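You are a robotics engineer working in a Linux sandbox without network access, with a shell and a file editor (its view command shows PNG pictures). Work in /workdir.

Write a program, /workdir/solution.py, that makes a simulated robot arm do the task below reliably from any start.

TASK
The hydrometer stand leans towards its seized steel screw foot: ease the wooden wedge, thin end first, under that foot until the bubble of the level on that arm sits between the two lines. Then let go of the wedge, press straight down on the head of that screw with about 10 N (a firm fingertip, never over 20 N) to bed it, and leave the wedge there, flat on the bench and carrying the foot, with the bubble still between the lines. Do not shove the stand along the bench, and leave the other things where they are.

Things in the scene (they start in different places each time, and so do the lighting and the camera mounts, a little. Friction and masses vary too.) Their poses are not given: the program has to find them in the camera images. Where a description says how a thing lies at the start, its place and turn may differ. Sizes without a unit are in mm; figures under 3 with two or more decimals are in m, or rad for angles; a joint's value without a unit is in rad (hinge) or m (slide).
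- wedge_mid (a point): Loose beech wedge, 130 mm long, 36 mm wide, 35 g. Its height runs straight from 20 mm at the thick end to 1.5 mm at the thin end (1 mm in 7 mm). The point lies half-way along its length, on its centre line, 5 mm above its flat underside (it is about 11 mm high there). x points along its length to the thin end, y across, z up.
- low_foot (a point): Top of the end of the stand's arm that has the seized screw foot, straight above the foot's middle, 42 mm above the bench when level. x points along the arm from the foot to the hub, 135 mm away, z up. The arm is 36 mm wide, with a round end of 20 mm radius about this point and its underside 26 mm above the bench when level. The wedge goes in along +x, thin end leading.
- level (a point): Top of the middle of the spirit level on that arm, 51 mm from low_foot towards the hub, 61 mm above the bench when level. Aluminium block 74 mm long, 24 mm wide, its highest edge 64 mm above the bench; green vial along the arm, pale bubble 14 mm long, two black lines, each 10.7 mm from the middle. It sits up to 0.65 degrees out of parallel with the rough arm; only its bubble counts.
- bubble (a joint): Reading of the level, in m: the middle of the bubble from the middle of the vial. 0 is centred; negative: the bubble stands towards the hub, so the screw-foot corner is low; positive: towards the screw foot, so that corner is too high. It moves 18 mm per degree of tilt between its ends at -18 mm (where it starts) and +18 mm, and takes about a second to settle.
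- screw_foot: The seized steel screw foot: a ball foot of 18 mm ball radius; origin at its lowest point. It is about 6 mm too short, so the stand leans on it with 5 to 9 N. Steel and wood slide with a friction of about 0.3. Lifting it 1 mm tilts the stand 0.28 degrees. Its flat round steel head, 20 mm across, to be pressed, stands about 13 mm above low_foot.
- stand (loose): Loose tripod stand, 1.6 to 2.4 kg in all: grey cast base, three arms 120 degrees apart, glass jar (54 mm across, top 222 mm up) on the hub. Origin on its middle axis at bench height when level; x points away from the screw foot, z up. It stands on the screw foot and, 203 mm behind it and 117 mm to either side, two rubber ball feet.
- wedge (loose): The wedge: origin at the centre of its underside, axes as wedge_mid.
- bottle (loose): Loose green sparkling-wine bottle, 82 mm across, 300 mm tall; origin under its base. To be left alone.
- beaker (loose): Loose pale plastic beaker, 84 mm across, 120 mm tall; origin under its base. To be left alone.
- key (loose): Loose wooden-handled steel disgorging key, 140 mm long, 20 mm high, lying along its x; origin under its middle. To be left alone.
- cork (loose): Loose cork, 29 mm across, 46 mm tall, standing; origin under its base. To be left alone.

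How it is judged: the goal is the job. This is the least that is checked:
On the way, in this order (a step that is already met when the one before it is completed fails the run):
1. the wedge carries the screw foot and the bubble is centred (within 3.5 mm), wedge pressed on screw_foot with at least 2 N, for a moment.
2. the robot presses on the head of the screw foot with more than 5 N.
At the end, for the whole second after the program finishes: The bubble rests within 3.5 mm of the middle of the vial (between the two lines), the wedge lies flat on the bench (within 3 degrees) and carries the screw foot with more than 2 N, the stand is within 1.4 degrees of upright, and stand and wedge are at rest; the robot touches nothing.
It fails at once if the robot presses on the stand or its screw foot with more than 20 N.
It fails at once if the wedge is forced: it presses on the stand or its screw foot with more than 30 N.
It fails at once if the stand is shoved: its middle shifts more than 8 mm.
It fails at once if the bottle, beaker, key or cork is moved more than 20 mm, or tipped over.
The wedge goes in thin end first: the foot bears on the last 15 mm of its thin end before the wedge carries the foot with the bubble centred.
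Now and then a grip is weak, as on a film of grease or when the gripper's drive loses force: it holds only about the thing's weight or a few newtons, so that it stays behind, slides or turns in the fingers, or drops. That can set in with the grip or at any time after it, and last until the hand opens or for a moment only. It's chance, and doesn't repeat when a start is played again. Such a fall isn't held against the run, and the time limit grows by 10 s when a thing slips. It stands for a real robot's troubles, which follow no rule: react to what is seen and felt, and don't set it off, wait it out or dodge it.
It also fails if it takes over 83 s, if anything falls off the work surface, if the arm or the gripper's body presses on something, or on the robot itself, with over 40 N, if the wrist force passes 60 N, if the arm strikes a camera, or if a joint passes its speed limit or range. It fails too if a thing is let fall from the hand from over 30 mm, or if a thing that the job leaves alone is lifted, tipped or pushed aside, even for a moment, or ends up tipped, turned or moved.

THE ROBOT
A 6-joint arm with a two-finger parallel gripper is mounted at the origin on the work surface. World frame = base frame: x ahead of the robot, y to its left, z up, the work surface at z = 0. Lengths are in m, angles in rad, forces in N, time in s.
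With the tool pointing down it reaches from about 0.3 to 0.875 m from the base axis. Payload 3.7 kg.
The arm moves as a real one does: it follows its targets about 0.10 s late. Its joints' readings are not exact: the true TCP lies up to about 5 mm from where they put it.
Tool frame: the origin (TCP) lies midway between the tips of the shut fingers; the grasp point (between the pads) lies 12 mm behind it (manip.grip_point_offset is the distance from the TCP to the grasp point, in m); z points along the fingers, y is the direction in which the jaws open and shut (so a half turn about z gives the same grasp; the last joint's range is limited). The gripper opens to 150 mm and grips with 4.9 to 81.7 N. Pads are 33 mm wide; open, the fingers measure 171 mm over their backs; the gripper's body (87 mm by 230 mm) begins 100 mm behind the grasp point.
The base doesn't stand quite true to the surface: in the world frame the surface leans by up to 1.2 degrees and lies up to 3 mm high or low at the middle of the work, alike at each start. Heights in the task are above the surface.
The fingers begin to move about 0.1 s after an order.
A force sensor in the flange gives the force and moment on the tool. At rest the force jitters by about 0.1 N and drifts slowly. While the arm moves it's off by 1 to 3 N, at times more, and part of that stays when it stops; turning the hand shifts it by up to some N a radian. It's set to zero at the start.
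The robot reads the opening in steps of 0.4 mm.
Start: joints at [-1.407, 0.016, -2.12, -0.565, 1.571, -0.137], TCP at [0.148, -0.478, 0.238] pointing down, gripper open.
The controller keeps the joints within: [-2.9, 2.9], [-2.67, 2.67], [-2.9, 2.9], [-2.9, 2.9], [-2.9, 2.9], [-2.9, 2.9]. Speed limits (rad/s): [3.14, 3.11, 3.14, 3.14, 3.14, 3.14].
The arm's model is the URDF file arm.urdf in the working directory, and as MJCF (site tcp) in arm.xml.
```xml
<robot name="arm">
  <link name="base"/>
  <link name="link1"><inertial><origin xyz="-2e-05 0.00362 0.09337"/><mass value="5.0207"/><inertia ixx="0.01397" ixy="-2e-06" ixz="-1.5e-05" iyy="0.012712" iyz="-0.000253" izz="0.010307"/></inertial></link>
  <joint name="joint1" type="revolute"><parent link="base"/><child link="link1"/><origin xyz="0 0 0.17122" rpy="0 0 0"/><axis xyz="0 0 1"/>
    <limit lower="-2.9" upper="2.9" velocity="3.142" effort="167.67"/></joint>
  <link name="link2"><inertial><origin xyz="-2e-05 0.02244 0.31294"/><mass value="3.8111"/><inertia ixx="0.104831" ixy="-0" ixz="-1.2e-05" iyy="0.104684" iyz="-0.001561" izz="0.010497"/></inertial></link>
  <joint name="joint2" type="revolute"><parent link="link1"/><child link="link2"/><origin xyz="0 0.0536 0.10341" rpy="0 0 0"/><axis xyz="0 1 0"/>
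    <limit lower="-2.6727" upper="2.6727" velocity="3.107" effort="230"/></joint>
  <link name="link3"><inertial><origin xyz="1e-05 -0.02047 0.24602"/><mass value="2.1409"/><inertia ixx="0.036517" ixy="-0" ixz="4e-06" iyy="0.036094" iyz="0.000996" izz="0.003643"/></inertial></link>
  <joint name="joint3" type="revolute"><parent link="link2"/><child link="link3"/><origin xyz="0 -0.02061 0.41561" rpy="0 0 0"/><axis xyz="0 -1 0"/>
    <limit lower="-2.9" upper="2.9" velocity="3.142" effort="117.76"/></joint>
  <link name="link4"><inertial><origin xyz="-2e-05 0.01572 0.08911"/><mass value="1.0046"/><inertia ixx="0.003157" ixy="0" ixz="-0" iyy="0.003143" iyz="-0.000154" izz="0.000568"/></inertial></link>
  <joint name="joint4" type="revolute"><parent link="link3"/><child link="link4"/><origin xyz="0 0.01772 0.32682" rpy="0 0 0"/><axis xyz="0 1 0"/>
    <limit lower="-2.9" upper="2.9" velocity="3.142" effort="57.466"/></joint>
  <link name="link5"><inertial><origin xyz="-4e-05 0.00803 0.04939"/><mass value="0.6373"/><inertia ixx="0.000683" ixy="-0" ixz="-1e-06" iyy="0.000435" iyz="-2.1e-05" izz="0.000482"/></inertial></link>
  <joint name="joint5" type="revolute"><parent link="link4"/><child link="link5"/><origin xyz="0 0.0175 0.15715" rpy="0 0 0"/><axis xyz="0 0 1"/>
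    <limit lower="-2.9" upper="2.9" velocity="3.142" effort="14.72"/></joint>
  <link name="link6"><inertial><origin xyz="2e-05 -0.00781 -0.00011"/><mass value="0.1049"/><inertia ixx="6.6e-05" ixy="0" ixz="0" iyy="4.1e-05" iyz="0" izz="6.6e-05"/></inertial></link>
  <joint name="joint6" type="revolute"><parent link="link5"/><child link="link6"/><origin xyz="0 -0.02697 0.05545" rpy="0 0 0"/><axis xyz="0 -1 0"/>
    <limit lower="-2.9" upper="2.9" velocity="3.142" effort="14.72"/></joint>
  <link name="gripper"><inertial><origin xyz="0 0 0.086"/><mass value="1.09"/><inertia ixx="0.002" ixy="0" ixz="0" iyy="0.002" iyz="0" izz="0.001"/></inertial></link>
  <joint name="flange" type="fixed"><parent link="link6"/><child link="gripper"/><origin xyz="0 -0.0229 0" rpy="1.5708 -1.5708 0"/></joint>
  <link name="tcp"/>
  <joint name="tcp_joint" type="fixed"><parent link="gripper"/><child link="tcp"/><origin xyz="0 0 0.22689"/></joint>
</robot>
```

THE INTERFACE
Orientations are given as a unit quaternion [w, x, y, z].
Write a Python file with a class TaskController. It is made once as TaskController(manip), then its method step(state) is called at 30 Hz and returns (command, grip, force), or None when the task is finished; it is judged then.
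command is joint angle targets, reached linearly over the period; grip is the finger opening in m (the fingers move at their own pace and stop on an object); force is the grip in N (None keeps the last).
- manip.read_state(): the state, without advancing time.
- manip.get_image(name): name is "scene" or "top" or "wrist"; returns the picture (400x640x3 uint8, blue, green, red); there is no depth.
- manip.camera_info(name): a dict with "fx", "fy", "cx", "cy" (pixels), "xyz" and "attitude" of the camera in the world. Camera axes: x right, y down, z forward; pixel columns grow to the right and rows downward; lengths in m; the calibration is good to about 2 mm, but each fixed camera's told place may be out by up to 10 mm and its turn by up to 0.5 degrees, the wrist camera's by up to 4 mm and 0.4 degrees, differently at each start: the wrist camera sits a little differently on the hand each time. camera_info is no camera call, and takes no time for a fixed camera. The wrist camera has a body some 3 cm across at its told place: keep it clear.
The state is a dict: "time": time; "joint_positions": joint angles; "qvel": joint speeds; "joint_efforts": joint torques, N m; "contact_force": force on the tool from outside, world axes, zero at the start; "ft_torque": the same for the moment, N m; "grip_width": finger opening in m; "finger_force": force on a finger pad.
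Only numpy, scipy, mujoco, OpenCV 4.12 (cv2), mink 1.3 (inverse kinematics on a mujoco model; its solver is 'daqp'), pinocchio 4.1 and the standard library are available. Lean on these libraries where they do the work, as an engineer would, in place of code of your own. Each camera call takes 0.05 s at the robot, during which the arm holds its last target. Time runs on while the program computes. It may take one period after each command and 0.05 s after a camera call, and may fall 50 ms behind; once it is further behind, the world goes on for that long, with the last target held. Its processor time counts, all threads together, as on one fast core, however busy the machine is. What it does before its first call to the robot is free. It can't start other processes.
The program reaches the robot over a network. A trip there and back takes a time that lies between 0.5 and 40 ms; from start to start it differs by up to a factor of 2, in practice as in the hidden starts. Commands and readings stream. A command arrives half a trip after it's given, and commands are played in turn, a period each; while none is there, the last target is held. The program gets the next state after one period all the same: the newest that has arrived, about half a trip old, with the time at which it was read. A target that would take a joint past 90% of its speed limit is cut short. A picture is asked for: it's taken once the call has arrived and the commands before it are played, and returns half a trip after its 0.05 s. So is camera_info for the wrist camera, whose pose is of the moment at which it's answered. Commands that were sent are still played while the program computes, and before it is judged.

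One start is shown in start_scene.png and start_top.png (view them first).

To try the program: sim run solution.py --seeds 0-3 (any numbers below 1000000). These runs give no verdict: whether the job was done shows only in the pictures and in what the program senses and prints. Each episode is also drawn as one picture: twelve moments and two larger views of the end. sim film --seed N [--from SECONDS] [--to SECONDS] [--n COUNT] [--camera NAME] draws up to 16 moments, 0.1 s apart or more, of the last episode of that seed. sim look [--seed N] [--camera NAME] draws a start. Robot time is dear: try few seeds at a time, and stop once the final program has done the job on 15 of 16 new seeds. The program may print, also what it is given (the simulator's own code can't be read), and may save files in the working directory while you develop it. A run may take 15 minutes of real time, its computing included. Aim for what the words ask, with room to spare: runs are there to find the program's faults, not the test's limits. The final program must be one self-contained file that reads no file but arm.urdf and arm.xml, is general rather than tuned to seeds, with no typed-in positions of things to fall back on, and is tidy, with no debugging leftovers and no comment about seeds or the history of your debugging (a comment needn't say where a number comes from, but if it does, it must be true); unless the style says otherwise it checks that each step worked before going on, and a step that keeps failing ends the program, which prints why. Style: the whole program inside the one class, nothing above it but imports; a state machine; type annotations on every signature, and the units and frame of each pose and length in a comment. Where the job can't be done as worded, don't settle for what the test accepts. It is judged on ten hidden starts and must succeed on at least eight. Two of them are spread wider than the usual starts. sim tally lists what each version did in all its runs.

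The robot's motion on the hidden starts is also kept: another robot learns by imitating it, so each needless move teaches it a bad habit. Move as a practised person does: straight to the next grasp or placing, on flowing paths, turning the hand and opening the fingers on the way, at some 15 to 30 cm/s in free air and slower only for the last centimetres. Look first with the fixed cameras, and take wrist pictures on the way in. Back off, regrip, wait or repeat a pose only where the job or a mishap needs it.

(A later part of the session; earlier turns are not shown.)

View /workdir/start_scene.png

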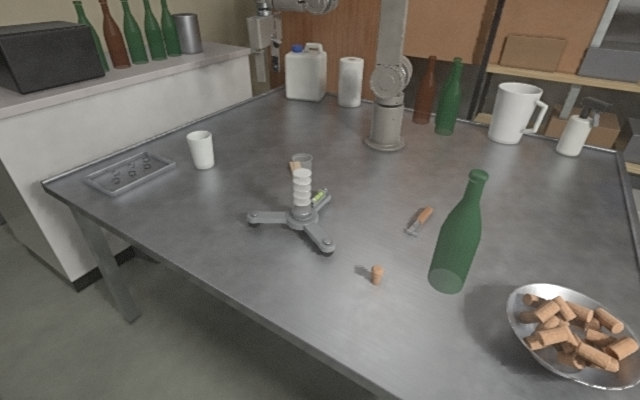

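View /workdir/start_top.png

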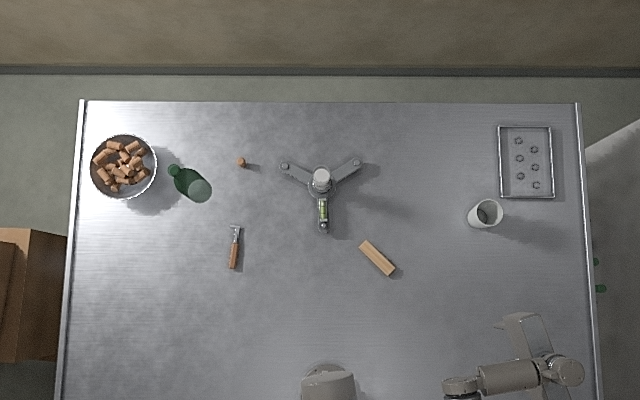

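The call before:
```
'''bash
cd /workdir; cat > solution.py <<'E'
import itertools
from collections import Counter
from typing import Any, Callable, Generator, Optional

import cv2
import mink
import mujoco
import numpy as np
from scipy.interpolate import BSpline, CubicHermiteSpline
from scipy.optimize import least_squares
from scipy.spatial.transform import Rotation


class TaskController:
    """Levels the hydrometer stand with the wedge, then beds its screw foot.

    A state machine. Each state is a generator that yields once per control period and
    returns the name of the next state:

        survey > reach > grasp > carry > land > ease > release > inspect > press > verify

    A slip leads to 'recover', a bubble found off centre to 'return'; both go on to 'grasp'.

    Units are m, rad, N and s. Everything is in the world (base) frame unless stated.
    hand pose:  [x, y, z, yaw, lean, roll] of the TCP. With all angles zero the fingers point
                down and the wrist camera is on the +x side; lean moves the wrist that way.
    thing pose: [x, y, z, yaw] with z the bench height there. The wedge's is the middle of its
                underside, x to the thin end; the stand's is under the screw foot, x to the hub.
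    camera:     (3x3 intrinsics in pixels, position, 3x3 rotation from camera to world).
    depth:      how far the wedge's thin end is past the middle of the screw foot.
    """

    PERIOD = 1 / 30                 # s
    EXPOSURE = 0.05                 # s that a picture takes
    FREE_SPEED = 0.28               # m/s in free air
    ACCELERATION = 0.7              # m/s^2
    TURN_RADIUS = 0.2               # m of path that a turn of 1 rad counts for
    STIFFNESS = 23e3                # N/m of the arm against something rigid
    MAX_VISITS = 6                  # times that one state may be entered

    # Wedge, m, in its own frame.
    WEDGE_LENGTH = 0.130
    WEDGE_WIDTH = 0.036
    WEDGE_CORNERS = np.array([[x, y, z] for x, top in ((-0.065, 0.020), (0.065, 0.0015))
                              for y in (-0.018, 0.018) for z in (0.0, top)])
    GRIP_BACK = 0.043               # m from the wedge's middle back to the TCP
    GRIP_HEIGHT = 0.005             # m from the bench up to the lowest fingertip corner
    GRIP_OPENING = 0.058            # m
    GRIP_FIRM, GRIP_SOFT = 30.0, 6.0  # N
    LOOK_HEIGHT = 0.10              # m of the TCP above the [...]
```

View /workdir/m.png

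```text
219 there is no room for the hand at the wedge
s [  0.     5.16  25.8  129.   233.2  253.84 259.  ] [0. 1. 2. 3. 4. 5.] [0. 1. 2. 3. 4. 5.]
t1 [0.0376 0.0378 0.0385 0.0397 0.0492 0.0602 0.0649] [171.  81. 207.  70. 245. 195.] [0.0376 0.0377 0.0377 0.0377 0.0378 0.0378]
t2 [0.0094 0.0096 0.0101 0.0143 0.029  0.0353 0.039 ] [ 35.  38. 240.  37.  48. 155.] [0.0094 0.0095 0.0096 0.0096 0.0096 0.0096]
lean [ 0.  0.  0.  0.  6. 10. 14.] [142. 127.  37. 258. 130. 131.] [0. 0. 0. 0. 0. 0.]
roll [-12.    -7.36   0.     0.     0.     8.    12.  ] [131.  83.  72. 166. 234.  94.] [-12. -12.  -8.  -8.  -8.  -8.]
gcl [0.0065 0.0117 0.0244 0.1009 1.     1.     1.    ] [207. 173.  91. 258.  72. 204.] [0.0065 0.0098 0.0108 0.0109 0.0109 0.0115]
ccl [-0.0046 -0.002   0.001   0.0011  0.0016  0.0017  0.0017] [ 91. 183. 148. 222. 179. 145.] [-0.0046 -0.0038 -0.0036 -0.0028 -0.0024 -0.0022]
reach [-0.0045 -0.0007  0.0041  0.0275  0.0899  0.123   0.2589] [246. 225. 180.  21. 235. 244.] [-0.0045 -0.0019 -0.0016 -0.0011 -0.001  -0.0009]
len [0.0908 0.1568 0.2205 0.3288 0.4583 0.5489 1.3111] [102. 217. 168. 249. 106. 182.] [0.0908 0.1105 0.1113 0.1138 0.1243 0.1552]
bub [-0.0192 -0.0188 -0.0184 -0.018  -0.0174 -0.017   0.    ] [189. 212. 248.  55. 124. 175.] [-0.0192 -0.019  -0.019  -0.0188 -0.0188 -0.0188]
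syaw [-2.8531 -0.6693 -0.422  -0.038   0.3854  0.5767  2.8376] [ 69.  15. 199.  52. 192. 144.] [-2.8531 -0.7842 -0.7268 -0.7244 -0.7207 -0.6722]
wyaw [-2.8855 -0.8464 -0.5618 -0.0084  0.5826  0.7604  0.9206] [ 69. 209. 179. 147. 230. 195.] [-2.8855 -2.4657 -1.115  -0.8653 -0.859  -0.8529]
```

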